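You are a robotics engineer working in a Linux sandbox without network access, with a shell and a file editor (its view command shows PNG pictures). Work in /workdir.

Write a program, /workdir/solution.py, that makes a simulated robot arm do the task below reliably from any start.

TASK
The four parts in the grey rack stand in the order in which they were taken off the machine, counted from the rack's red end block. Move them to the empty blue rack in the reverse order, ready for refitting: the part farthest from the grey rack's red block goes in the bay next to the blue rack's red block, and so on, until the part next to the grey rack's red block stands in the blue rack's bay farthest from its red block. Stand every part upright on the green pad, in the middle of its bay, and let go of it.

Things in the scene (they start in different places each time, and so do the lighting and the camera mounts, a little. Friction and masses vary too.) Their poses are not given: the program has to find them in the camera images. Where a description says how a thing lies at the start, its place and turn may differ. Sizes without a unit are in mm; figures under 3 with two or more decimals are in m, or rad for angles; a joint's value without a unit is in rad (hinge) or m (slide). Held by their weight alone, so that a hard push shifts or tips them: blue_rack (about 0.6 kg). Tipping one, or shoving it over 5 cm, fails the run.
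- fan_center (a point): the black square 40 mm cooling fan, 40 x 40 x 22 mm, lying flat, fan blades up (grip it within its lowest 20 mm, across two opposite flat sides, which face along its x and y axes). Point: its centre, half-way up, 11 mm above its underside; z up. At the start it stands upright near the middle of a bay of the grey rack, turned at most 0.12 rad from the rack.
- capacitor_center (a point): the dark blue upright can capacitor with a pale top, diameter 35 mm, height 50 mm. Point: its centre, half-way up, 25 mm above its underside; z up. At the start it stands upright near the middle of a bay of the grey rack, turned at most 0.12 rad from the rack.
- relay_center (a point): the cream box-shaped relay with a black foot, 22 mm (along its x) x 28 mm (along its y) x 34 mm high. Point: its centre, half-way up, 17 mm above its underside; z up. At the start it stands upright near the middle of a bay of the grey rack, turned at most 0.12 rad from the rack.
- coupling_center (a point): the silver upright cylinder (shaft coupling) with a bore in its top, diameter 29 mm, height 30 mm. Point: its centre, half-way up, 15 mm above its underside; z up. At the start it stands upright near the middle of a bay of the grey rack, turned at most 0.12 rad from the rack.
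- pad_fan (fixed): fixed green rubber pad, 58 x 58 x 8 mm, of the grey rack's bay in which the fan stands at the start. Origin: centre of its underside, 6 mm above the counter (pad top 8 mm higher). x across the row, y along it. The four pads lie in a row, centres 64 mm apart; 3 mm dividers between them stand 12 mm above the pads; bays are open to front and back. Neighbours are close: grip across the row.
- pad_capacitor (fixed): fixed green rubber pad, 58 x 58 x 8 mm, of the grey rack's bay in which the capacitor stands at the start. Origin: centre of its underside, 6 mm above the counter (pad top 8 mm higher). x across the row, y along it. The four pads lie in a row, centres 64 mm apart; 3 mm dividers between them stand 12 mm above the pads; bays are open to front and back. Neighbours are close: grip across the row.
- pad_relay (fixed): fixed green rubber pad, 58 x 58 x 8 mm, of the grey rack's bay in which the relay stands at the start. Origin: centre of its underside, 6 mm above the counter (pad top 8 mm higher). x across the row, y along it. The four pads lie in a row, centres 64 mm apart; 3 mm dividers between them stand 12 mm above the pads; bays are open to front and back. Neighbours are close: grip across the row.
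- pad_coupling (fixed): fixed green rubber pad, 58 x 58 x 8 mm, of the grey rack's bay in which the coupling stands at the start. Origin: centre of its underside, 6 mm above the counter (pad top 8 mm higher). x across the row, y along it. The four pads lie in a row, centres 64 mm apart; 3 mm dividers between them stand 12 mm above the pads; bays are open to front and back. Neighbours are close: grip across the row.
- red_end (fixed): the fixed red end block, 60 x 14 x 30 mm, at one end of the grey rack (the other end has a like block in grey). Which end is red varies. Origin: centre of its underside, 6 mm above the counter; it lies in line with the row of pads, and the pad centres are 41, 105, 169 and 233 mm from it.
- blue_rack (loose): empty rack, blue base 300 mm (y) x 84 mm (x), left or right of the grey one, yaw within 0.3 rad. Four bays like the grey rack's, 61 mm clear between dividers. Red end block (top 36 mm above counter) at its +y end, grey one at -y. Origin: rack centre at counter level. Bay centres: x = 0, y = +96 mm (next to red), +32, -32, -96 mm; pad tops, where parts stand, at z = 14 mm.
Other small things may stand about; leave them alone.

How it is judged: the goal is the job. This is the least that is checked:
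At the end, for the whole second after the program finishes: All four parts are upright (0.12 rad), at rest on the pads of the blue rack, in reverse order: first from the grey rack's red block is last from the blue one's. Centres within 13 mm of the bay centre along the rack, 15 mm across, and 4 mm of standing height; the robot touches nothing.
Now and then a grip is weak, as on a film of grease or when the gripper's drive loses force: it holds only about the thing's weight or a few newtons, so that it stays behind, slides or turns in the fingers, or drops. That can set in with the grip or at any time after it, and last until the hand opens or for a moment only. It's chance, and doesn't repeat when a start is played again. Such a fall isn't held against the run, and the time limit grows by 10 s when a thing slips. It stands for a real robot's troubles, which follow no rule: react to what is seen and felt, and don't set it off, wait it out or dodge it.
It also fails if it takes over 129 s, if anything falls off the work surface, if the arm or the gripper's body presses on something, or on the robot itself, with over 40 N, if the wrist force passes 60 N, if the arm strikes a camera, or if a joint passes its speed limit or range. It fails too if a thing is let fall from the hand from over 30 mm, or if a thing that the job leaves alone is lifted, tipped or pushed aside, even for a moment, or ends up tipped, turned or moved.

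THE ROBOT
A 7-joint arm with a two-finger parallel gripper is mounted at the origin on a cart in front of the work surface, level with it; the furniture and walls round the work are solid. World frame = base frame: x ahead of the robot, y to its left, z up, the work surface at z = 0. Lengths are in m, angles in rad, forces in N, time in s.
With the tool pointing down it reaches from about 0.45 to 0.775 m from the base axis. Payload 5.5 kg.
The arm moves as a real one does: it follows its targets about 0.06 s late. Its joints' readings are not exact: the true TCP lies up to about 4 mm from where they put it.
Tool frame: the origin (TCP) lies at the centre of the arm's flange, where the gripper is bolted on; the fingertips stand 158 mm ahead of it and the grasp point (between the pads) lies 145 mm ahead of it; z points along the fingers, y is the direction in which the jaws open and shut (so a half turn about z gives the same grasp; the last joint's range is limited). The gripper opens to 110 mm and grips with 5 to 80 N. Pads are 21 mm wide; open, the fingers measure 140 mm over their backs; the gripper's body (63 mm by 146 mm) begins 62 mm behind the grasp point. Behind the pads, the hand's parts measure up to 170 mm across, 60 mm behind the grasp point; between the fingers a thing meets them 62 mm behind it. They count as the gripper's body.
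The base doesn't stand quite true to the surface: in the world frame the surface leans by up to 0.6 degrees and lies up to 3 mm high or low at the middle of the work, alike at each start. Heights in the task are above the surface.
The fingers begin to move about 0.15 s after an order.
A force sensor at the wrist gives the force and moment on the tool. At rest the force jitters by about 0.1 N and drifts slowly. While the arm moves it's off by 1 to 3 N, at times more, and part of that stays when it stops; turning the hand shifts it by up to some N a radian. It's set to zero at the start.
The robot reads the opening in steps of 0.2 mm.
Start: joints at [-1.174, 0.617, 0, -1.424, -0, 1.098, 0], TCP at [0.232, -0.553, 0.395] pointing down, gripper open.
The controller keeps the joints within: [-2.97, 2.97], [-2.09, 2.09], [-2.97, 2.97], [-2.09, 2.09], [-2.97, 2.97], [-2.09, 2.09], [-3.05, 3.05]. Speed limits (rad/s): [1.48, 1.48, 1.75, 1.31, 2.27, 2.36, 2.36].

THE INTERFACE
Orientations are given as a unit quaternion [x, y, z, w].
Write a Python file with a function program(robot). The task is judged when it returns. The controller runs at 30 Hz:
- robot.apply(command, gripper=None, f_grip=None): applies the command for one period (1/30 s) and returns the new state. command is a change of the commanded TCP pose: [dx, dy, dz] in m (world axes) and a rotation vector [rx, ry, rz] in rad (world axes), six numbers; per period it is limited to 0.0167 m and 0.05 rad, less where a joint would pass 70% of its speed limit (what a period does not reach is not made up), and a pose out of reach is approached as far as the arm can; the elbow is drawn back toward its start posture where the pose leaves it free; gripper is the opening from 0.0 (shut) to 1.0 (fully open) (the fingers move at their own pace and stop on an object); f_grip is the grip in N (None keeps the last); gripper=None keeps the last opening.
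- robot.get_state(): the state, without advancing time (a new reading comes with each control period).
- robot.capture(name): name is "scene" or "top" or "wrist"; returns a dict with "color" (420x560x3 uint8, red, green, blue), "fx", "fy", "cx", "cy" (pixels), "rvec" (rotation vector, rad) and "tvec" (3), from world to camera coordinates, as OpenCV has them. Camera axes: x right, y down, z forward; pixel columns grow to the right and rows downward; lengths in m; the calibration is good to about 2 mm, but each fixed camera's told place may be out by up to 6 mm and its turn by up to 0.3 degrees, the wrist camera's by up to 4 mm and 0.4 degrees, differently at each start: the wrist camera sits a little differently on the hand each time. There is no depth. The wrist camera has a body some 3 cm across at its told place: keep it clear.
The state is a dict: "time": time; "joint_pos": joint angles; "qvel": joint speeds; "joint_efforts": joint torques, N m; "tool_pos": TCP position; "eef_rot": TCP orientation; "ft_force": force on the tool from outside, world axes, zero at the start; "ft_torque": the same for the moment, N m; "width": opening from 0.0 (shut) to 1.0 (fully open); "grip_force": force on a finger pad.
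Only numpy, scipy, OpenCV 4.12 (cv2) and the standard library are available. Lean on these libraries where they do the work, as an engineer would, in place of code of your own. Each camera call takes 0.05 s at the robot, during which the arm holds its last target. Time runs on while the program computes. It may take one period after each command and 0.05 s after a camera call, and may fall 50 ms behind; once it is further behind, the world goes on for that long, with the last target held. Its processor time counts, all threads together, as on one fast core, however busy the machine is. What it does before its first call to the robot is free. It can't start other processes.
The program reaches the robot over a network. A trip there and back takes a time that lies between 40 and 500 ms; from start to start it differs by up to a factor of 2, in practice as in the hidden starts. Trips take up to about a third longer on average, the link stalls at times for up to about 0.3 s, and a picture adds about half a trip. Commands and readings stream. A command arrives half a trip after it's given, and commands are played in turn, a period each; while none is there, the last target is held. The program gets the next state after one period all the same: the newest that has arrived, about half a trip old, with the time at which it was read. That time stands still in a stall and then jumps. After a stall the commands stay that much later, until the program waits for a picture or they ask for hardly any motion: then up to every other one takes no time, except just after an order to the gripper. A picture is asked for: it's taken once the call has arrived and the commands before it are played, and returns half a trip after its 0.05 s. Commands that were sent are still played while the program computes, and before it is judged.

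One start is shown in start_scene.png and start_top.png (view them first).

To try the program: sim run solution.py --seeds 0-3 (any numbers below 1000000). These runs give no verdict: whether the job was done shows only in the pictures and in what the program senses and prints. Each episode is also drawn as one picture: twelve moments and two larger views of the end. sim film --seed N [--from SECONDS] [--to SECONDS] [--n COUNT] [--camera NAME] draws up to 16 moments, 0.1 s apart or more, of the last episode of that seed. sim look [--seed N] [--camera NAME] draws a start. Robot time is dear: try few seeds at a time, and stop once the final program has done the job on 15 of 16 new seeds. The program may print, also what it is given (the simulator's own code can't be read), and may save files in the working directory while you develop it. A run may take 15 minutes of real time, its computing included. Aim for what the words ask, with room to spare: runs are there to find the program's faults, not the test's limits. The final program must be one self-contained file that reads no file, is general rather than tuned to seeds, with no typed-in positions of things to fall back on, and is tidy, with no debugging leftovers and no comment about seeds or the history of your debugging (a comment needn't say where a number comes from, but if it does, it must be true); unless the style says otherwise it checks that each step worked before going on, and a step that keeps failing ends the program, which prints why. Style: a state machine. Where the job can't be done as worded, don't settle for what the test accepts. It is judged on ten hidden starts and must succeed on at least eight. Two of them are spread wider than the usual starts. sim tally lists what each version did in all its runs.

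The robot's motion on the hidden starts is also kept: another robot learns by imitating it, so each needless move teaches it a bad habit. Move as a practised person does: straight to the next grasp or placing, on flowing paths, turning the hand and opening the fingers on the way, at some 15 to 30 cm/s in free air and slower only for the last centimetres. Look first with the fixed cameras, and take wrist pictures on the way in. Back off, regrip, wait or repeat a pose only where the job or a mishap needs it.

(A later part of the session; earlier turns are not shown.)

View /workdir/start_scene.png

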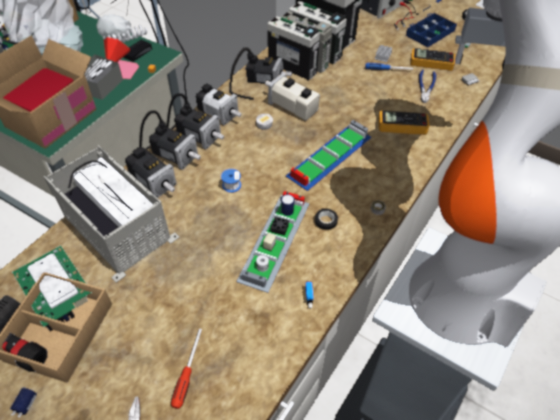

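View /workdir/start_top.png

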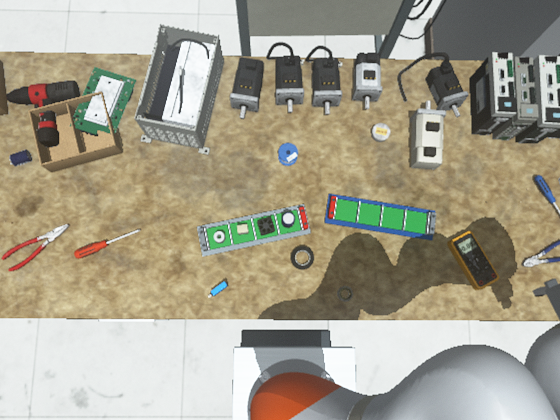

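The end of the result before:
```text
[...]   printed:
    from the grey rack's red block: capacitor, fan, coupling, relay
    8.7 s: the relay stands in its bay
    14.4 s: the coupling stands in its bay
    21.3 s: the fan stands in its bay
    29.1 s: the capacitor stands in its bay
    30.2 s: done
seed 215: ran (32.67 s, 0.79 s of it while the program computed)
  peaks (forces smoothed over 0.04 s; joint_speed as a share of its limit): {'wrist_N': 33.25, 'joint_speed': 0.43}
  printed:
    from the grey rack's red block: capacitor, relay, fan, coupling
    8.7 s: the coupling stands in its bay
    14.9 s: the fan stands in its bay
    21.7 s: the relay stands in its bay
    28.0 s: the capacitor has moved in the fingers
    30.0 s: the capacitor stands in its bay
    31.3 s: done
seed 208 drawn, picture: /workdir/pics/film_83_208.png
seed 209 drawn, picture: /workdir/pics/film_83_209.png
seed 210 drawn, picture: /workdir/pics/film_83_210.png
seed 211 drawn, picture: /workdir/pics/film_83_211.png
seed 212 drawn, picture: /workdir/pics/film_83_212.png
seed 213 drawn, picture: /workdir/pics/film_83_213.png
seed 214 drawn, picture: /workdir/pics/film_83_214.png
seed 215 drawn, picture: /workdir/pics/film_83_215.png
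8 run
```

```bash
cd /workdir; sim film --seed 208 --from 19.8 --to 24.3 --n 16 --camera wrist; sim film --seed 208 --from 19.8 --to 24.3 --n 4 --camera scene; ls -t pics | head -2
```

```text
picture: /workdir/pics/part_4_208.png
picture: /workdir/pics/part_5_208.png
part_5_208.png
part_4_208.png
```

View /workdir/pics/part_4_208.png

View /workdir/pics/film_83_208.png

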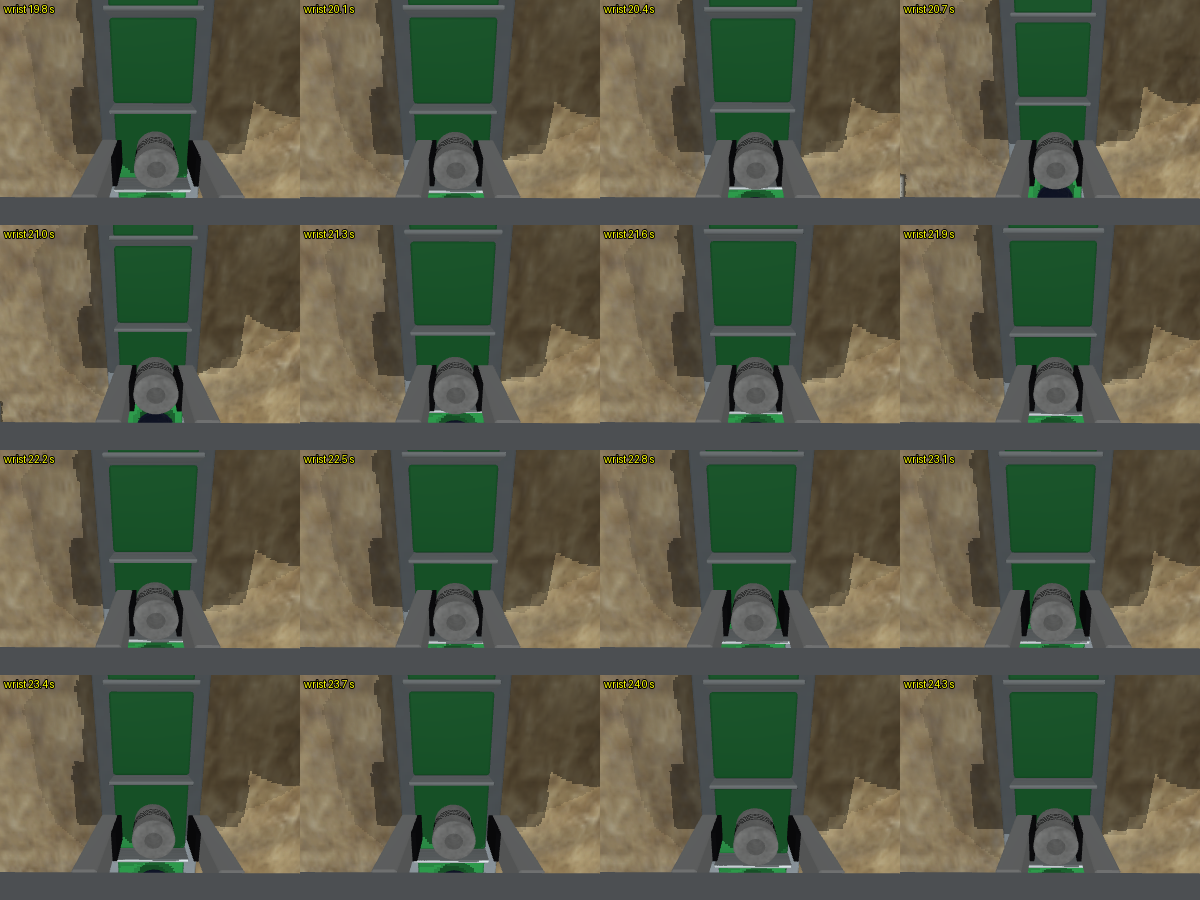

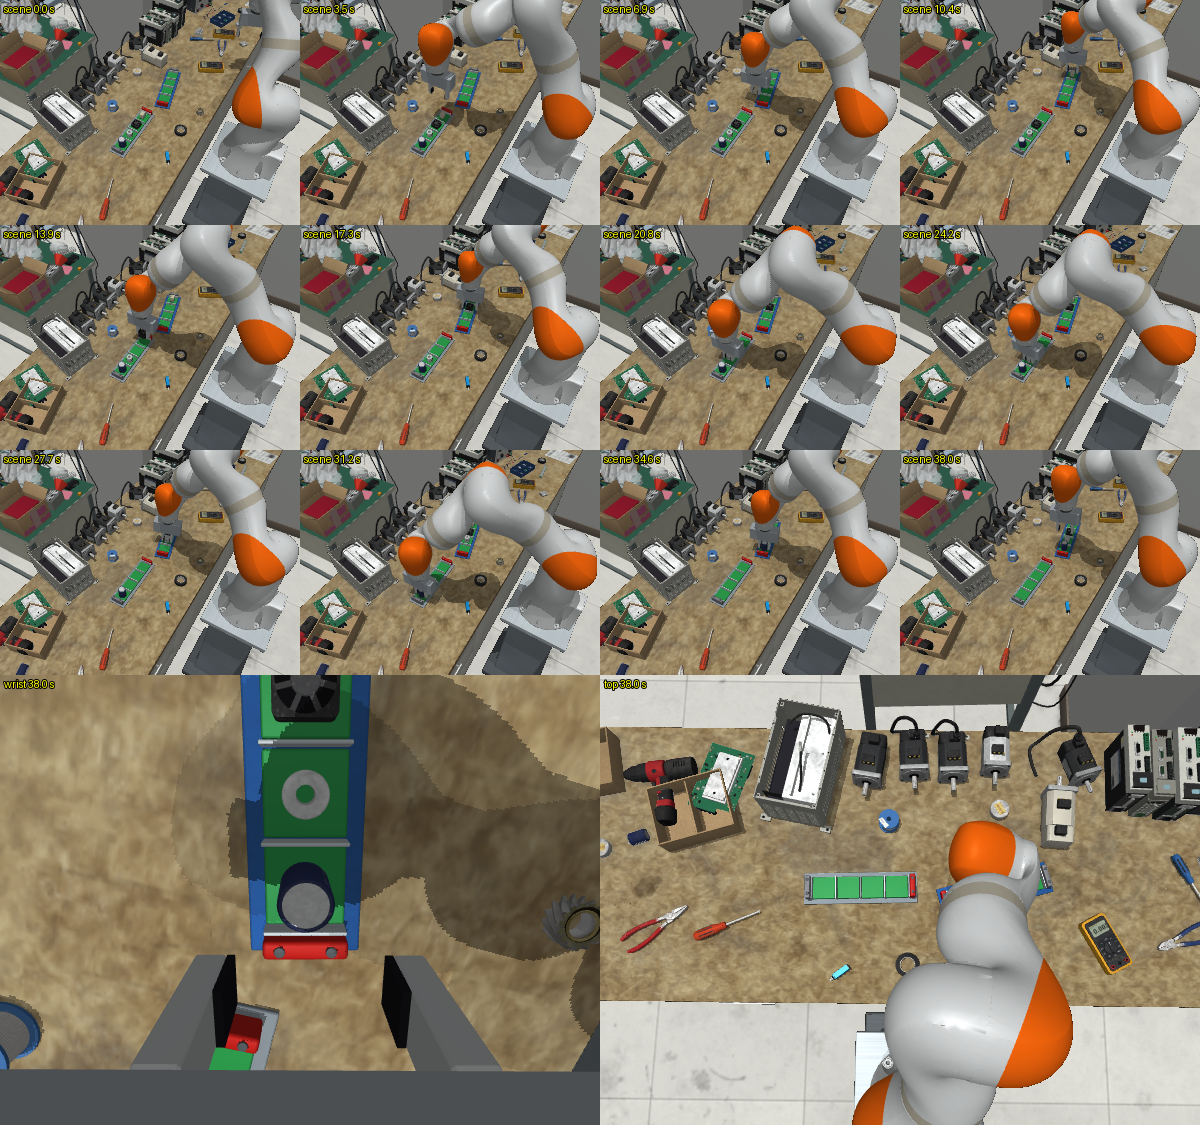

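```bash
cd /workdir && cat p3.py
```

```bash
cd /workdir && cat p2.py; cat ed.py; cat wrap.py
```

```text


# ---------------------------------------------------------------- the bench, and where the hand fits

class Part:
    """A part, the blue bay it belongs in, and where it was last known to be."""

    def __init__(self, shape, where, bay):
        self.shape, self.name, self.bay = shape, shape.name, bay
        self.pose = where
        self.sure = True        # False when it may have moved since it was seen
        self.placed = False


def rack_top(x, y):
    """Height of a rack at points given in its own frame."""
    x, y = abs(x), abs(y)
    divider = (abs((y + 0.032) % 0.064 - 0.032) < 0.0021) & (y < 0.131)
    return np.select([(x > 0.0421) | (y > 0.1501), x > 0.0331, abs(y - BLOCK_Y) < 0.0081, divider, x < 0.0301],
                     [0, BASE_TOP, BLOCK_TOP, DIVIDER_TOP, PAD_TOP], BASE_TOP)


class Bench:
    """What is known to stand on the counter: racks, parts, and other things."""

    def __init__(self, grey, blue, parts, top):
        self.grey, self.blue, self.parts = grey, blue, parts
        plan = grid(np.linspace(-0.042, 0.042, 15), np.arange(-0.148, 0.149, 0.004))
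        self.rack_points = np.c_[plan, rack_top(*plan.T)]
        # Whatever is neither counter nor rack in the top picture is a thing to keep away from.
        x, y = np.mgrid[0.25:0.95:0.005, -0.8:0.8:0.005]
        cells = np.c_[x.ravel(), y.ravel(), np.full(x.size, self.level)]
        u, v = (pixels.reshape(x.shape) for pixels in top.project(cells))
        small_and_dark = cv2.morphologyEx(top.shade, cv2.MORPH_BLACKHAT, np.ones((9, 9))) > 0.42
        other = sample((top.not_counter | small_and_dark).astype(np.float32), u, v) > 0.4
        for rack in (grey, blue):
            local = abs(transform(np.linalg.inv(rack), cells))
            other &= ((local[:, 0] > 0.052) | (local[:, 1] > 0.162)).reshape(x.shape)
        other = ndimage.binary_opening(ndimage.binary_closing(other), np.ones((2, 2)))
        self.thing_finder = cKDTree(cells[other.ravel(), :2])
        # Their heights are not seen: they are taken as walls, the higher the larger the thing.
        rim = (other & ~ndimage.binary_erosion(other)).ravel()
        labels = ndimage.label(other)[0].ravel()
        height = np.where(np.bincount(labels)[labels] > 250, 0.19, 0.055)
        self.things = np.vstack([cells[rim & (z < height)] + z * UP for z in np.arange(0.01, 0.19, 0.02)])

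    @property
    def level(self):
        return (self.grey[2, 3] + self.blue[2, 3]) / 2

    def ground(self, points):
        """Height of the counter or the rack under each point."""
        local = [transform(np.linalg.inv(rack), points) for rack in (self.grey, self.blue)]
        heights = [rack[2, 3] + rack_top(p[..., 0], p[..., 1]) for rack, p in zip((self.grey, self.blue), local)]
        return np.where(np.linalg.norm(local[0], axis=-1) < np.linalg.norm(local[1], axis=-1), *heights)

    def obstacles(self, but=None, things=True):
        """Points on the racks, on the parts but one, and on the other things."""
        points = [transform(rack, self.rack_points) for rack in (self.grey, self.blue)]
        points += [transform(part.pose, np.r_[part.shape.edge, part.shape.spot])
                   for part in self.parts if part is not but]
        return np.vstack(points + [self.things] * things)

    def upright_at(self, part, point, yaw):
        """The pose of a part that stands on whatever is under a point."""
        return pose(np.r_[point[:2], self.ground(point) + part.shape.size[2] / 2], yaw * UP)

    def in_a_bay(self, part):
        return tilt_of(part.pose) < 0.1 and self.ground(part.pose[:3, 3]) > self.level + 0.009

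    def bay_taken(self, part):
        """Whether another part has strayed into this part's bay."""
        centre = standing(part.shape, self.blue, part.bay)
        return any(np.linalg.norm((other.pose - centre)[:2, 3]) < 0.045 for other in self.parts if other is not part)

    def clearance(self, hand, opening, obstacles):
        """Least distance from the hand, its camera and the wrist to the counter and the obstacles."""
        boxes = np.array(hand_boxes(opening)[:2] + HAND_BULK)
        near = obstacles[np.linalg.norm(obstacles - hand[:3, 3], axis=1) < 0.35]
        local = transform(np.linalg.inv(hand), near)[:, None]
        outside = np.maximum(boxes.min(1) - local, local - boxes.max(1)).max(2)
        return min(outside.min(initial=1), transform(hand, boxes)[..., 2].min() - self.level)

    def route(self, start, goal, part=None, held=None):
        """Points to pass between two hand poses: up, across with headroom, and down.

        `part` is the part being carried, if any, and `held` its pose in the hand.
        """
        if np.linalg.norm((goal - start)[:2, 3]) < 0.005 and angle_between(start, goal) < 0.15:
            return []
        line = np.linspace(start[:2, 3], goal[:2, 3], 40)
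        lean = max(np.pi - tilt_of(hand) for hand in (start, goal))
        obstacles = self.obstacles(part)
        below = obstacles[cKDTree(line).query(obstacles[:, :2])[0] < 0.045 + 0.12 * ramp(lean, 0.25, 0.8), 2]
        hanging = hand_boxes(0)[0] if held is None else np.r_[hand_boxes(0)[0], transform(held, part.shape.corners)]
        hang = max(-(hanging @ hand[2, :3]).min() for hand in (start, goal))
        height = max(below.max(initial=self.level) + HEADROOM + hang, goal[2, 3] + (0.02 if held is None else 0.01))
        if start[2, 3] < height - 0.003:
            return [np.r_[start[:2, 3], height], np.r_[goal[:2, 3], height]]
        return [np.r_[goal[:2, 3], max(height, goal[2, 3] + 0.3 * (start[2, 3] - goal[2, 3]))]]

    def grasp(self, part):
        """The best hand pose to take a part with, the part's width in the jaws, and how far to open them.

        A standing part is taken from above, across the row. A fallen one is taken with the hand
        leaning towards its top, so that leaning the other way stands it up.
        """
        shape, axes, centre, top = part.shape, part.pose[:3, :3], part.pose[:3, 3], part.pose[:3, 2]
        usual = yaw_of(min(self.grey, self.blue, key=lambda rack: np.linalg.norm(rack[:3, 3] - centre)))
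        if not shape.round:
            jaws = list(axes.T)
        elif abs(top[2]) > 0.99:
            jaws = [np.array([np.cos(a), np.sin(a), 0]) for a in usual + np.linspace(0, np.pi, 12, endpoint=False)]
        else:
            jaws = [np.cross(top, UP) / np.linalg.norm(np.cross(top, UP)), top]
        options = []
        leans = np.linspace(-0.8, 0.8, 9)
        floor = centre[2] - shape.extent(axes[2])
        for jaw in [side * jaw for jaw in jaws for side in (1, -1) if abs(jaw[2]) < 0.6]:
            ahead = np.cross(UP, jaw) / np.hypot(*jaw[:2])
            hands = pose(rotvec=np.outer(leans, (0, 1, 0)))
            hands[:, :3, :3] = np.c_[ahead, jaw, np.cross(ahead, jaw)] @ hands[:, :3, :3]
            skews = np.arccos(np.clip(-hands[:, :3, 2] @ top, -1, 1))       # the hand's lean once the part stands
            # The fingertips must clear the ground both where the part is stood up and here.
            shifts = np.maximum(0.003, least_height(skews) - shape.size[2] / 2) * (skews < MAX_LEAN)
            hands[:, :3, 3] = centre + np.outer(shifts, top)
            hands[:, 2, 3] = np.maximum(hands[:, 2, 3], floor + least_height(leans))
            costs = (0.6 * abs(leans) + skews + 2 * (skews > MAX_LEAN) + (skews > MAX_LEAN + np.pi / 2)
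                     + 0.3 * abs(jaw_heading(hands[0]) - usual))
            width = 2 * shape.extent(jaw @ axes)
            options += [(cost + 60 * lift, hand, lift, width)
                        for cost, hand in zip(costs, hands) for lift in (0, 0.004, 0.008)]
        obstacles = self.obstacles(part, things=not self.in_a_bay(part))
        options.sort(key=lambda option: option[0])
        for room, least in ((FINGER_ROOM, 0.0025), (FINGER_ROOM / 2, 0.001)):
            for _, hand, lift, width in options:
                hand = raised(hand, lift)
                actual = leaned_in(hand)
                if (self.clearance(actual, width + room, obstacles) > least and angle_between(actual, hand) < BAY_LEAN
                        and reachable([actual, raised(actual, 0.08)])):
                    return hand, width, width + room
        raise Failure(f"there is no room to grip the {part.name} where it lies")

    def set_down(self, part, held, near):
        """The hand pose that sets a held part down, and whether that is in its bay.

        If the part cannot be stood in its bay from this grip, it goes on the free spot of the counter
        closest to `near`, as nearly upright as the hand can turn it, to be taken again from there.
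        """
        shape, back = part.shape, -held[2, :3]      # back: towards the wrist, in the part's frame
        ups = [UP, -UP]
        if shape.round:
            ups.append(np.r_[back[:2], 0] / (np.linalg.norm(back[:2]) + 1e-9))
        else:
            ups += [*np.eye(3)[:2], *-np.eye(3)[:2]]
        up = max(ups, key=lambda u: (u @ back > np.cos(MAX_LEAN + 0.1), u[2], u @ back))
        lean = pose(rotvec=Rotation.align_vectors([-UP], [held[:3, :3] @ up])[0].as_rotvec())
        opening = 2 * shape.extent(held[1, :3]) + FINGER_ROOM

        def hand_for(spot, heading):
            goal = leaned_in(hand_down(spot, heading) @ lean)
            axes = (goal @ held)[:3, :3]
            centre = spot + shape.extent(up) * axes @ up
            centre[2] = spot[2] + shape.extent(axes[2])
            goal[:3, 3] = centre - goal[:3, :3] @ held[:3, 3]
            return goal

        if up[2] == 1 and back[2] > np.cos(BAY_LEAN) and not self.bay_taken(part):
            pad = transform(self.blue, (0, BAY_Y[part.bay], PAD_TOP))
            goal = hand_for(pad, yaw_of(self.blue))
            if self.clearance(goal, opening, self.obstacles(part, things=False)) > -0.002:
                return goal, True
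        # A part left lying is laid along y, with room for the hand to lean over either of its ends.
        obstacles = self.obstacles(part)
        spots = grid(np.arange(0.40, 0.70, 0.015), np.arange(-0.42, 0.42, 0.015), [0])
        spots = spots[np.linalg.norm(spots, axis=1) > INNER_REACH + 0.02]
        spots = spots[cKDTree(obstacles[:, :2]).query(spots[:, :2])[0] > 0.055]
        spots[:, 2] = self.ground(spots)
        for spot in sorted(spots, key=lambda spot: np.linalg.norm(spot - near[:3, 3])):
            goal = hand_for(spot, np.pi / 2 if abs(held[1, 2]) > 0.7 else 0.0)
            needed = [goal] + [hand_down(spot + 0.022 * UP, 0) @ pose(rotvec=(0, angle, 0))
                               for angle in ((0,) if up[2] == 1 else (-0.8, 0, 0.8))]
            if reachable(needed) and all(self.clearance(h, opening, obstacles[obstacles[:, 2] > spot[2] + 0.003]) > 0
                                         for h in needed):
                return goal, False
        raise Failure(f"there is no free spot to set the {part.name} down on")

    def track_blue(self, view, height_doubt):
        """Measures the loose blue rack afresh; the parts placed in it move with it."""
        reaches = (8, 6, 4, 3, 2, 1.5, 1, 1, 1)
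        blue, quality = fit_rack(view, self.blue, [0.003, 0.003, height_doubt, 0, 0, 0.006], reaches)
        if 0 < quality < 0.55:      # it may have been pushed
            pushed, better = fit_rack(view, self.blue, [0.01, 0.01, 0, 0, 0, 0.03], (16, 12) + reaches)
            if better > quality + 0.1:
                blue, quality = pushed, better
        if quality > 0.45:
            for part in self.parts:
                if part.placed:
                    part.pose = blue @ np.linalg.inv(self.blue) @ part.pose
            self.blue = blue

    def confirm(self, part, view):
        """Whether the picture shows a part standing about where it is thought to; updates its pose."""
        where, quality = fit_standing(part.shape, view, part.pose, 0.0025)
        part.sure = quality > GOOD_FIT and tilt_of(right_way_round(part.shape, [view], where)) < 0.1
        if part.sure:
            part.pose = where
        offset = (np.linalg.inv(standing(part.shape, self.blue, part.bay)) @ part.pose)[:3, 3]
        part.placed = part.sure and np.linalg.norm(offset) < 0.007
        return part.sure

    def can_lie(self, shape, where):
        """Whether a pose is possible: not inside a rack, not in the air, not where another thing stands."""
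        core = transform(where, shape.corners / 2)
        return ((core[:, 2] > self.ground(core) - 0.004).all() and where[2, 3] < self.level + 0.075
                and self.thing_finder.query(where[:2, 3])[0] > 0.008)

    def search(self, part, view):
        """Likely poses of a part that may lie anywhere in the picture, best first, with their scores."""
        shape, eye = part.shape, view.camera[:3, 3]
        for other in self.parts:
            if other is not part and other.sure:
                view.hide(other.shape.corners, other.pose)
        # Patches of the part's colour where there was only counter, pad or blue base.
        x, y = np.mgrid[-0.33:0.33:0.004, -0.25:0.35:0.004] + eye[:2, None, None]
        cells = np.c_[x.ravel(), y.ravel(), np.full(x.size, self.level + 0.02)]
        u, v = (pixels.reshape(x.shape) for pixels in view.project(cells))
        paint = np.bincount(shape.spot_paint).argmax()
        patches = sample(view.paint, u, v)[..., paint] * sample(view.clear, u, v)
        known = self.thing_finder.query(cells[:, :2], distance_upper_bound=0.012)[0] < 1
        if paint == SILVER:
            known |= (self.ground(cells) > self.level + 0.02) | (
                abs(rack_top(*transform(np.linalg.inv(self.grey), cells)[:, :2].T) - BASE_TOP) < 1e-4)
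        patches = cv2.GaussianBlur(patches * ~known.reshape(x.shape), (0, 0), 2.5)
        peaks = np.flatnonzero((patches == cv2.dilate(patches, np.ones((7, 7)))) & (patches > 0.2))

        turns, shifts = resting_turns(shape), np.linspace(-0.009, 0.009, 5)
        turns = np.repeat(turns, len(shifts) ** 2, 0)
        fits = []
        for peak in cells[sorted(peaks, key=lambda i: -patches.flat[i])[:5]]:
            tries = turns.copy()
            heights = min(self.ground(peak), self.level + PAD_TOP + 0.003) + shape.extent(tries[:, 2, :3])
            tries[:, :3, 3] = (eye + np.outer((heights - eye[2]) / (peak[2] - eye[2]), peak - eye)
                               + np.resize(grid(shifts, shifts, [0]), (len(tries), 3)))
            scores = shape.score(view, tries, 3.5).reshape(-1, len(shifts) ** 2)
            for turn in np.argsort(-scores.max(1))[:4]:
                fits.append((scores[turn].max(), tries[turn * scores.shape[1] + scores[turn].argmax()]))
        fits = [fit_loose(shape, [view], guess) for _, guess in sorted(fits, key=lambda fit: -fit[0])[:6]]
        fits = [(where, quality) for where, quality in fits if quality > GOOD_FIT and self.can_lie(shape, where)]
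        return sorted(fits, key=lambda fit: -fit[1])


def least_height(lean):
    """How high the grasp point must stay for the fingertips of a leaning hand to clear the ground."""
< truncated lines 255-279 >
...h. After a mishap the way leads through locate (with search or measure) back to choose.
    """

    def __init__(self, robot):
        self.arm = Arm(robot)
        self.failures = collections.Counter()
        self.top = self.racks = self.bench = None
        self.part = None        # the part being moved
        self.width = None       # its width between the jaws
        self.room = None        # the opening that clears it
        self.held = None        # its pose in the hand
        self.origin = None      # its pose before it was lifted
        self.goal = None        # the hand pose that sets it down
        self.in_bay = False     # whether that is in its bay
        self.slipped = False    # whether it has moved in the fingers
        self.view = None        # the latest picture of it when it has strayed
        self.fits = []          # its likely poses in that picture
        self.lookouts = []      # places to search for it from

    def run(self):
        state = self.survey
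        while state:
            state = state()

    def retry(self, why, state):
        """Reports a failed step and goes on with `state`, unless this step keeps failing."""
        print(f"{self.arm.time:.1f} s: {why}")
        self.failures[why] += 1
        if self.failures[why] >= MAX_TRIES:
            raise Failure(f"{why}, {MAX_TRIES} times")
        return state

    def hand_empty(self):
        return self.arm.width < 0.6 * min(self.part.shape.size)

    def grip_weak(self):
        return self.arm.state["grip_force"] < 0.6 * GRIP_FORCE

    def look_from(self, point, opening=0.09):
        """Takes the open hand to a point, pointing down, and returns a wrist picture."""
        arm, start, obstacles = self.arm, self.arm.target, self.bench.obstacles()
        goal = hand_down(within_reach(point), np.clip(jaw_heading(start), -0.4, 0.4))
        while self.bench.clearance(goal, opening, obstacles) < 0.02:
            goal = raised(goal, 0.02)
        low = start[2, 3] < 0.11
        sideways = np.linalg.norm((goal - start)[:2, 3]) > 0.003
        via = [np.r_[start[:2, 3], min(goal[2, 3], 0.13)]] if low and sideways else []
        arm.follow(trajectory(start, via, goal, turn_after=0.4 * low), opening=opening)
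        arm.hold(0.5, lambda: arm.width > opening - 0.01)
        return arm.look()

    def survey(self):
        """Finds both racks with the top camera."""
        self.top = View(self.arm.robot.capture("top"))
        self.racks = find_racks(self.top)
        return self.read if self.racks else self.retry("the top camera does not show both racks", self.survey)

    def read(self):
        """Looks at the grey rack on the way in: which part stands where."""
        arm, (rough, blue, grey_red, blue_red) = self.arm, self.racks
        vantage = hand_down(transform(rough, (0, -0.04, 0.22)), yaw_of(rough))
        vantage = raised(vantage, 0.02 * sum(self.failures.values()))
        arm.follow(trajectory(arm.target, round_the_base(arm.target, vantage), vantage), opening=0.07)
        view = arm.look()
        grey, quality = fit_rack(view, rough, [0.007, 0.007, 0.004, 0, 0, 0.015], (6, 5, 4, 3, 2, 1.5, 1, 1, 1, 1))
        row = read_row(view, grey)
        if quality < 0.5 or min(fit for _, _, fit in row) < GOOD_FIT - 0.1:
            return self.retry("the parts in the grey rack cannot be made out", self.read)
        # Bays are numbered along +y in both racks: the order reverses by itself if their red ends differ.
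        parts = [Part(shape, where, 3 - bay if grey_red == blue_red else bay)
                 for bay, (shape, where, _) in enumerate(row)]
        print("from the grey rack's red block:", ", ".join(part.name for part in parts[::-grey_red]))
        # The top camera's error is about the same at both racks.
        shift = np.r_[(grey - rough)[:3, 3], 0, 0, 0]
        self.top.camera = nudged(self.top.camera, shift)
        parts.sort(key=lambda part: np.linalg.norm((part.pose - blue)[:3, 3]))
        self.bench = Bench(grey, nudged(blue, shift), parts, self.top)
        return self.choose

    def choose(self):
        """Goes on with the same part, or with one in doubt, or else with the nearest to the blue rack."""
        waiting = [part for part in self.bench.parts if not (part.placed and part.sure)]
        if not waiting:
            return self.finish
        self.part = min(waiting, key=lambda part: (self.bench.bay_taken(part), part is not self.part, part.sure))
        return self.reach if self.part.sure else self.locate

    def reach(self):
        """Brings the open fingers round the part."""
        arm, part = self.arm, self.part
        grasp, self.width, self.room = self.bench.grasp(part)
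        self.held = np.linalg.inv(grasp) @ part.pose
        self.held[1, 3] = 0         # the jaws will centre it
        if tilt_of(grasp) < 3:      # leaning taxes the joints: make sure of the pose before going down
            above = raised(grasp, 0.05)
            arm.follow(trajectory(arm.target, self.bench.route(arm.target, above), above), opening=self.room)
            arm.settle()
            via = []
        else:
            via = self.bench.route(arm.target, grasp)
        if not arm.follow(trajectory(arm.target, via, grasp, slow_last=0.015), opening=self.room):
            part.sure = False
            return self.retry(f"the hand bumped on its way to the {part.name}", self.locate)
        return self.grip

    def grip(self):
        """Closes the fingers and checks width and force."""
        arm, part = self.arm, self.part
        arm.opening = 0.0
        arm.hold(0.8 + 2 * arm.delay,
                 lambda: self.hand_empty() or (arm.width < self.width + 0.004 and not self.grip_weak()))
        missed = abs(arm.width - self.width) > 0.004
        if missed or self.grip_weak():
            arm.opening = self.room
            arm.hold(1.0 + arm.delay, lambda: arm.width > self.room - 0.004)
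            part.sure = not missed
            return self.retry(f"the grip on the {part.name} did not take", self.locate if missed else self.grip)
        self.origin, self.slipped = part.pose, False
        part.placed = False
        self.goal, self.in_bay = self.bench.set_down(part, self.held, arm.target)
        return self.carry

    def carry(self):
        """Takes the part to just above its place, feeling for its loss on the way."""
        arm = self.arm
        hover = raised(self.goal, HOVER)
        path = trajectory(arm.target, self.bench.route(arm.target, hover, self.part, self.held), hover)
        arm.follow(path, brake_if=lambda: self.hand_empty() or (self.grip_weak() and self.over_origin()))
        return self.lost if self.hand_empty() else self.check_hold

    def over_origin(self):
        return np.linalg.norm((self.arm.target @ self.held - self.origin)[:2, 3]) < 0.008

    def check_hold(self):
        """Looks at the part in the fingers and at the bay below, and corrects the goal."""
        arm, part, bench = self.arm, self.part, self.bench
        view = arm.look()
        if self.hand_empty():
            return self.lost
        self.held, moved = fit_held(part.shape, view, arm.hand, self.held)
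        if moved:
            self.slipped = True
            print(f"{arm.time:.1f} s: the {part.name} has moved in the fingers")
        if self.in_bay:
            view.hide(part.shape.corners, arm.hand @ self.held)
            bench.track_blue(view, 0.002)
        self.goal, self.in_bay = bench.set_down(part, self.held, self.goal)
        away = np.linalg.norm((self.goal - arm.target)[:2, 3]) > 0.025
        if away and self.grip_weak() and self.over_origin():
            self.goal, self.in_bay = self.origin @ np.linalg.inv(self.held), False
            return self.retry(f"the grip on the {part.name} went weak", self.lower)
        if away or angle_between(self.goal, arm.target) > 0.3:
            return self.retry(f"the {part.name} has not got to its place yet", self.carry)
        return self.lower

    def lower(self):
        """Sets the part down until the wrist feels it."""
        arm, part = self.arm, self.part
        exact = self.in_bay and not self.slipped and tilt_of(self.origin) < 0.01
        doubt = 0.0015 if exact else 0.005      # how far off the height of contact may be
        room = self.bench.clearance(self.goal, self.width, self.bench.obstacles(part, things=False))
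        start, depth = raised(self.goal, doubt), doubt + np.clip(room - 0.002, 0, doubt + 0.0015)
        sideways = np.linalg.norm((start - arm.target)[:2, 3]) > 0.004 and arm.target[2, 3] > start[2, 3] + 0.014
        path = list(trajectory(arm.target, [raised(start, 0.012)[:3, 3]] * int(sideways), start, slow_last=0.01)[:-2])
        # The creep is the slower, the later the force readings come.
        creep = np.clip(0.001 / arm.delay, 0.003, 0.006) * DT
        path += [raised(start, -sunk) for sunk in np.arange(0, depth, creep)]
        arm.rest_force = arm.force
        for target in path:
            arm.step(target)
            if self.hand_empty():
                arm.back_off()
                return self.lost
            if (arm.force - arm.rest_force)[2] > TOUCH_FORCE:
                if (arm.hand - self.goal)[2, 3] > 0.012:
                    arm.back_off()
                    return self.retry(f"the {part.name} met something on its way down", self.check_hold)
                arm.step(raised(target, np.clip((arm.hand - target)[2, 3], 0, 0.002)))
                break
        return self.release

    def release(self):
        """Opens the fingers and sees that the part stands."""
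        arm, part = self.arm, self.part
        arm.opening = self.room
        arm.hold(0.27)
        view = arm.look()
        if arm.width < self.room - 0.005 and not arm.hold(1.5, lambda: arm.width > self.room - 0.005):
            return self.retry("the fingers do not open", self.release)
        part.pose = self.goal @ self.held
        if tilt_of(part.pose) < BAY_LEAN:       # set down from a leaning hand, it settles on its foot
            foot = transform(part.pose, -part.shape.size[2] / 2 * UP)
            part.pose = self.bench.upright_at(part, foot, yaw_of(part.pose))
        if self.bench.confirm(part, view) and (part.placed or not self.in_bay):
            if part.placed:
                print(f"{arm.time:.1f} s: the {part.name} stands in its bay")
            return self.choose
        return self.retry(f"the {part.name} is not yet standing in its bay", self.choose)

    def lost(self):
        """The fingers have closed on nothing: the part stayed behind or fell."""
        part, below = self.part, self.arm.hand[:3, 3]
        part.sure = False
        if np.linalg.norm((below - self.origin[:3, 3])[:2]) > 0.02:
            part.pose = self.bench.upright_at(part, below, 0.0)
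            for other in self.bench.parts:
                if np.linalg.norm((other.pose - part.pose)[:2, 3]) < 0.1:
                    other.sure = False
        return self.retry(f"the {part.name} slipped out of the fingers", self.locate)

    def locate(self):
        """Looks from above at a part whose pose is in doubt, and at its neighbours."""
        part, bench = self.part, self.bench
        self.view = view = self.look_from(np.r_[part.pose[:2, 3], LOOK_HEIGHT])
        self.review(view)
        if part.sure and part.shape.score(view, part.pose[None], 1)[0] > CLEAR_FIT:
            return self.choose
        self.fits = bench.search(part, view)
        if part.sure and not self.fits:
            return self.choose
        part.sure = part.placed = False
        if not self.fits:
            x, y = part.pose[:2, 3]
            self.lookouts = [np.array([x, np.clip(y + dy, -0.45, 0.45), 0.3]) for dy in (0, -0.25, 0.25)]
            return self.retry(f"the {part.name} is not where it was expected", self.search)
        (best, quality), believed = self.fits[0], part.pose
        part.pose = right_way_round(part.shape, [view], end_like(best, believed))
        if not view.shows(part.shape, part.pose):
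            return self.retry(f"the {part.name} is not in plain sight", self.locate)
        if tilt_of(part.pose) < 0.2:
            part.pose = bench.upright_at(part, best[:3, 3], yaw_of(part.pose))
            if bench.confirm(part, view) and part.shape.score(view, part.pose[None], 1)[0] > quality - 0.03:
                return self.choose
        return self.measure

    def measure(self):
        """Fixes the pose of a part that has fallen over with a second picture, taken towards one of its ends."""
        part, hand = self.part, self.arm.target
        shifts = np.linspace(-0.12, 0.12, 13)
        spots = np.array([within_reach(np.r_[part.pose[:2, 3] + shift, 0.125]) for shift in grid(shifts, shifts)])
        first_eye = self.view.camera[:3, 3]
        sights = part.pose[:3, 3] - (spots + first_eye - hand[:3, 3])
        ahead, across, down = (sights @ hand[:3, :3]).T
        in_plain_sight = (abs(ahead / down - 0.14) < 0.22) & (abs(across / down) < 0.52)
        end_on = abs(sights @ part.pose[:3, 2]) / np.linalg.norm(sights, axis=1)
        baseline = np.minimum(np.linalg.norm((spots - hand[:3, 3])[:, :2], axis=1), 0.08)
        views = [self.view, self.look_from(spots[np.argmax(2 * in_plain_sight + end_on + 4 * baseline)])]
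        fits = [fit_loose(part.shape, views, guess) for guess, _ in self.fits[:4]]
        where, quality = max(fits, key=lambda fit: fit[1])
        part.pose = right_way_round(part.shape, views, end_like(where, part.pose))
        part.sure, part.placed = quality > GOOD_FIT, False
        return self.choose if part.sure else self.retry(f"the pose of the {part.name} is unclear", self.locate)

    def search(self):
        """Looks over the counter from higher up for a part that has rolled away."""
        if not self.lookouts:
            raise Failure(f"the {self.part.name} cannot be found")
        fits = self.bench.search(self.part, self.look_from(self.lookouts.pop(0)))
        if not fits:
            return self.search
        self.part.pose = fits[0][0]
        return self.locate

    def review(self, view):
        """Checks the blue rack and every standing part that a picture shows."""
        bench = self.bench
        bench.track_blue(view, 0)
        for part in bench.parts:
            if tilt_of(part.pose) < 0.1 and view.shows(part.shape, part.pose):
                bench.confirm(part, view)

    def finish(self):
        """Lifts the hand clear and takes a last look."""
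        arm = self.arm
        self.review(self.look_from(np.r_[arm.target[:2, 3], LOOK_HEIGHT], self.room))
        if all(part.placed for part in self.bench.parts):
            print(f"{arm.time:.1f} s: done")
            return None
        return self.retry("the last look shows a part out of place", self.choose)


def program(robot):
    try:
        Job(robot).run()
    except Failure as failure:
        print("giving up:", failure)
```

```text


# ---------------------------------------------------------------- motion

def hand_down(position, yaw):
    """The hand pointing down, its jaws along the heading `yaw` and its camera on that heading's right."""
    return pose(position, yaw * UP) @ pose(rotvec=np.pi * np.array([1, 1, 0]) / np.sqrt(2))


def jaw_heading(hand):
    """Heading of the jaws, counted so that turning between two headings avoids the last joint's stop."""
    return (np.arctan2(hand[1, 1], hand[0, 1]) + 2.2) % (2 * np.pi) - 2.2


def leaned_in(hands):
    """The poses, leaning just enough towards the base to keep the wrist within the elbow's reach."""
    wrist = (hands[..., :3, 3] - WRIST_BEHIND * hands[..., :3, 2]) * [1, 1, 0]
    radius = np.linalg.norm(wrist, axis=-1, keepdims=True)
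    turn = np.cross(UP, wrist / radius) * np.maximum(INNER_REACH - radius, 0) / WRIST_BEHIND
    return nudged(hands, np.concatenate([0 * turn, turn], -1))


def joint_angles(hands):
    """Approximate joint angles, elbow up, for a stack of hand poses."""
    upper, fore, shoulder = 0.42, 0.40, 0.36
    wrist = hands[:, :3, 3] - WRIST_BEHIND * hands[:, :3, 2] - shoulder * UP
    base = np.arctan2(wrist[:, 1], wrist[:, 0])
    elbow = np.arccos(np.clip(((wrist ** 2).sum(1) - upper ** 2 - fore ** 2) / (2 * upper * fore), -1, 1))
    lean = (np.arctan2(np.hypot(wrist[:, 0], wrist[:, 1]), wrist[:, 2])
            - np.arctan2(fore * np.sin(elbow), upper + fore * np.cos(elbow)))
    forearm = Rotation.from_euler("ZY", np.c_[base, lean + elbow])
    last = (forearm.inv() * Rotation.from_matrix(hands[:, :3, :3])).as_euler("ZYZ")
    return np.c_[base, lean, 0 * base, -elbow, last]


def reachable(hands):
    """Whether all these poses are clear of the joint stops and of the arm's and wrist's singularities."""
    q = joint_angles(np.array(hands))
    return bool((abs(q) < JOINT_RANGE - 0.02).all() and (q[:, 3] < -0.5).all() and (q[:, 5] > 0.25).all()
                and (abs(q[:, 4]) < 1.9).all())


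def rounded_path(corners):
    """Dense points along a polyline with rounded corners. Steep legs keep a straight stretch."""
    t = np.linspace(0, 1, 25)[1:, None]
    points = [corners[0][None]]
    for i in range(1, len(corners) - 1):
        ends = []
        for j in (i - 1, i + 1):
            leg = corners[j] - corners[i]
            length = np.linalg.norm(leg) + 1e-9
            most = np.clip(length - 0.025, 0.02, 0.05) if abs(leg[2]) > 0.6 * length else 0.08
            ends.append(corners[i] + leg * min(most / length, 0.9 if j in (0, len(corners) - 1) else 0.5))
        points.append(points[-1][-1] + t * (ends[0] - points[-1][-1]))
        points.append((1 - t) ** 2 * ends[0] + 2 * t * (1 - t) * corners[i] + t ** 2 * ends[1])
    points.append(points[-1][-1] + t * (corners[-1] - points[-1][-1]))
    return np.vstack(points)


def trajectory(start, via, goal, slow_last=0.0, turn_after=0.0):
    """Hand poses, one a period, from rest at `start` past the points `via` to rest at `goal`.

    The hand turns between the first and the last of `via`, or else after the share `turn_after` of
    the way. It covers the last `slow_last` slowly.
    """
    corners = [start[:3, 3], *via, goal[:3, 3]]
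    points = rounded_path(corners)
    run = np.r_[0, np.cumsum(np.linalg.norm(np.diff(points, axis=0), axis=1) + 1e-7)]
    turn_from, turn_to = turn_after * run[-1], run[-1]
    if len(via) > 1:
        turn_from, turn_to = (run[np.linalg.norm(points - p, axis=1).argmin()] for p in (via[0], via[-1]))
        turn_from, turn_to = min(turn_from, 0.4 * run[-1]), max(turn_to, 0.6 * run[-1])
    headings = [jaw_heading(hand) for hand in (start, goal)]
    leans = Slerp([0, 1], Rotation.from_matrix(
        [(pose(rotvec=-yaw * UP) @ hand)[:3, :3] for yaw, hand in zip(headings, (start, goal))]))

    def poses_at(s):
        share = ramp(s, turn_from, turn_to)
        share = np.clip(share * share * (3 - 2 * share), 0, 1)
        turn = Rotation.from_rotvec(np.outer(np.interp(share, (0, 1), headings), UP)) * leans(share)
        return leaned_in(pose(np.transpose([np.interp(s, run, axis) for axis in points.T]), turn.as_rotvec()))

    s, ds = np.linspace(0, run[-1], max(20, int(run[-1] / 0.002)), retstep=True)
    poses = poses_at(s)
    bend = np.linalg.norm(np.gradient(np.gradient(poses[:, :3, 3], axis=0), axis=0), axis=1) / ds ** 2
    joint_rate = abs(np.gradient(np.unwrap(joint_angles(poses), axis=0), axis=0)) / ds
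    turn_rate = np.linalg.norm(np.gradient(poses[:, :3, :3], axis=0), axis=(1, 2)) / np.sqrt(2) / ds
    lean_rate = np.linalg.norm(np.gradient(poses[:, :3, 2], axis=0), axis=1) / ds
    load = np.max([np.sqrt(bend / ACCELERATION), turn_rate / TURN_SPEED,
                   (joint_rate / (0.52 * JOINT_SPEED)).max(1) + 0.5 * lean_rate / LEAN_SPEED,
                   1 / np.where(run[-1] - s < slow_last, SLOW_SPEED, SPEED)], 0)
    limit = 1 / np.maximum(load, lean_rate / LEAN_SPEED)
    limit[[0, -1]] = 0
    pace = np.sqrt((limit ** 2 + 2 * ACCELERATION * abs(s[:, None] - s)).min(1))
    times = np.r_[0, np.cumsum(2 * ds / (pace[1:] + pace[:-1]))]
    progress = np.interp(np.arange(-DT, times[-1] + 3 * DT, DT), times, s)
    return poses_at(ndimage.uniform_filter1d(progress, 5, mode="nearest"))


class Arm:
    """The robot, commanded and read at the grasp point."""

    def __init__(self, robot):
        self.robot = robot
        self.state = robot.get_state()
        self.target = self.hand
        self.opening = self.width
        self.mount = None               # correction to the wrist camera's told place
        self.rest_force = self.force    # wrist force before the latest move
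        self.delay = 0.3                # from a command to the reading that shows it, s

    @property
    def hand(self):
        flange = pose(self.state["tool_pos"], Rotation.from_quat(self.state["eef_rot"]).as_rotvec())
        return flange @ pose(GRASP_AHEAD * UP)

    @property
    def width(self):
        return self.state["width"] * MAX_OPENING

    @property
    def force(self):
        return np.array(self.state["ft_force"])

    @property
    def time(self):
        return self.state["time"]

    def step(self, target):
        old, new = (hand @ pose(-GRASP_AHEAD * UP) for hand in (self.target, target))
        turn = Rotation.from_matrix(new[:3, :3] @ old[:3, :3].T).as_rotvec()
        self.state = self.robot.apply(np.r_[new[:3, 3] - old[:3, 3], turn],
                                      gripper=min(self.opening / MAX_OPENING, 1.0), f_grip=GRIP_FORCE)
        self.target = target

    def hold(self, seconds, until=lambda: False):
        """Keeps the pose until `until()` is true or the time is up. Tells whether it came true."""
        for _ in range(round(seconds / DT)):
            self.step(self.target)
            if until():
                return True
        return False

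    def follow(self, poses, opening=None, brake_if=lambda: False):
        """Plays a trajectory and tells whether it got to the end.

        The fingers go to `opening` once the hand has risen. When `brake_if()` comes true the hand
        brakes along the path, sinking no further. After a bump it backs off.
        """
        heights = poses[:, 2, 3]
        top = np.argmax(heights > min(heights[0] + 0.03, heights.max() - 0.005))
        self.rest_force = self.force
        for i, target in enumerate(poses):
            if i == top and opening is not None:
                self.opening = opening
            self.step(target)
            if self.bumped():
                self.back_off()
                return False
            if brake_if():
                for ahead in (0.8, 1.4, 1.8, 2.0):
                    braking = between(poses, i + ahead)
                    self.step(raised(braking, max(0, heights[i] - braking[2, 3])))
                return False
        return True

    def bumped(self):
        return np.linalg.norm(self.force - self.rest_force) > BUMP_FORCE

    def back_off(self):
        """Rises a little above where the hand was last read, and waits for the force to go."""
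        for target in trajectory(self.target, [], raised(self.hand, 0.008))[2:]:
            self.step(target)
        self.hold(0.2 + self.delay, lambda: not self.bumped())

    def on_target(self, slack=1):
        return (np.linalg.norm((self.hand - self.target)[:3, 3]) < 0.001 * slack
                and angle_between(self.hand, self.target) < 0.005 * slack)

    def settle(self):
        """Waits for the arm to arrive. If the controller cut a command short, counts on from where it is."""
        if self.bumped():
            self.back_off()
        if not self.hold(0.4 + 2 * self.delay, self.on_target):
            self.target = self.hand

    def look(self):
        """A wrist picture from rest, with the camera's mount corrected and the hand masked."""
        self.hold(DT)
        for _ in range(3):
            asked = self.time
            shot = self.robot.capture("wrist")
            self.state = self.robot.get_state()
            self.delay = 0.5 * self.delay + 0.5 * max(0.1, 0.6 * (self.time - asked))
            if self.on_target(slack=2) and not self.bumped():
                break
            self.settle()
        view = View(shot, WRIST_ZOOM)
        if self.mount is None:
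            self.mount = mount_error(view, self.hand, self.width)
        view.camera[:3, 3] += self.hand[:3, :3] @ self.mount
        for corners in hand_boxes(self.width):
            view.hide(corners, self.hand)
        return view


def between(poses, index):
    """The pose at a fractional index of a trajectory."""
    first, second = (poses[min(int(index) + k, len(poses) - 1)] for k in (0, 1))
    turn = Rotation.from_matrix(second[:3, :3] @ first[:3, :3].T).as_rotvec()
    return nudged(first, index % 1 * np.r_[(second - first)[:3, 3], turn])
def sub(s,a,b):
    assert a in s,a
    return s.replace(a,b)
def span(s,a,b,new):
    i=s.index(a); j=s.index(b,i); return s[:i]+new+s[j:]


_program = program
def program(robot):
    import pickle, time as _t, traceback
    class Rec:
        def __init__(s): s.pics=[]; s.states=[]
        def get_state(s): return robot.get_state()
        def apply(s,c,gripper=None,f_grip=None):
            st=robot.apply(c,gripper=gripper,f_grip=f_grip); s.states.append((st,gripper,np.array(c))); return st
        def capture(s,n):
            c=robot.capture(n); s.pics.append((n,c,robot.get_state())); return c
    r=Rec()
    try: _program(r)
    except Exception: print(traceback.format_exc())
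    finally:
        f='d/r_%d.pkl'%(_t.time()*1000%1e9); print(f)
        pickle.dump((r.pics,r.states),open(f,'wb'))

_run=Job.run
def _traced(self):
    state=self.survey; log=[]
    try:
        while state:
            log.append('%s@%.1f'%(state.__name__,self.arm.time))
            if state.__name__=='release': log.append('[dz %.1f F %.0f]'%(1000*(self.arm.hand-self.goal)[2,3],self.arm.force[2]))
            if state.__name__=='choose' and self.part is not None and not self.part.placed: log.append('[%s %s tilt %.2f axis %s]'%(self.part.name,(self.part.pose[:3,3]*1000).round(),tilt_of(self.part.pose),self.part.pose[:3,2].round(2)))
            state=state()
    finally:
        print(' '.join(log),'delay %.2f'%self.arm.delay)
        if self.bench: print([(p.name,(1000*(np.linalg.inv(standing(p.shape,self.bench.blue,p.bay))@p.pose)[:3,3]).round(1).tolist()) for p in self.bench.parts])
Job.run=_traced
```

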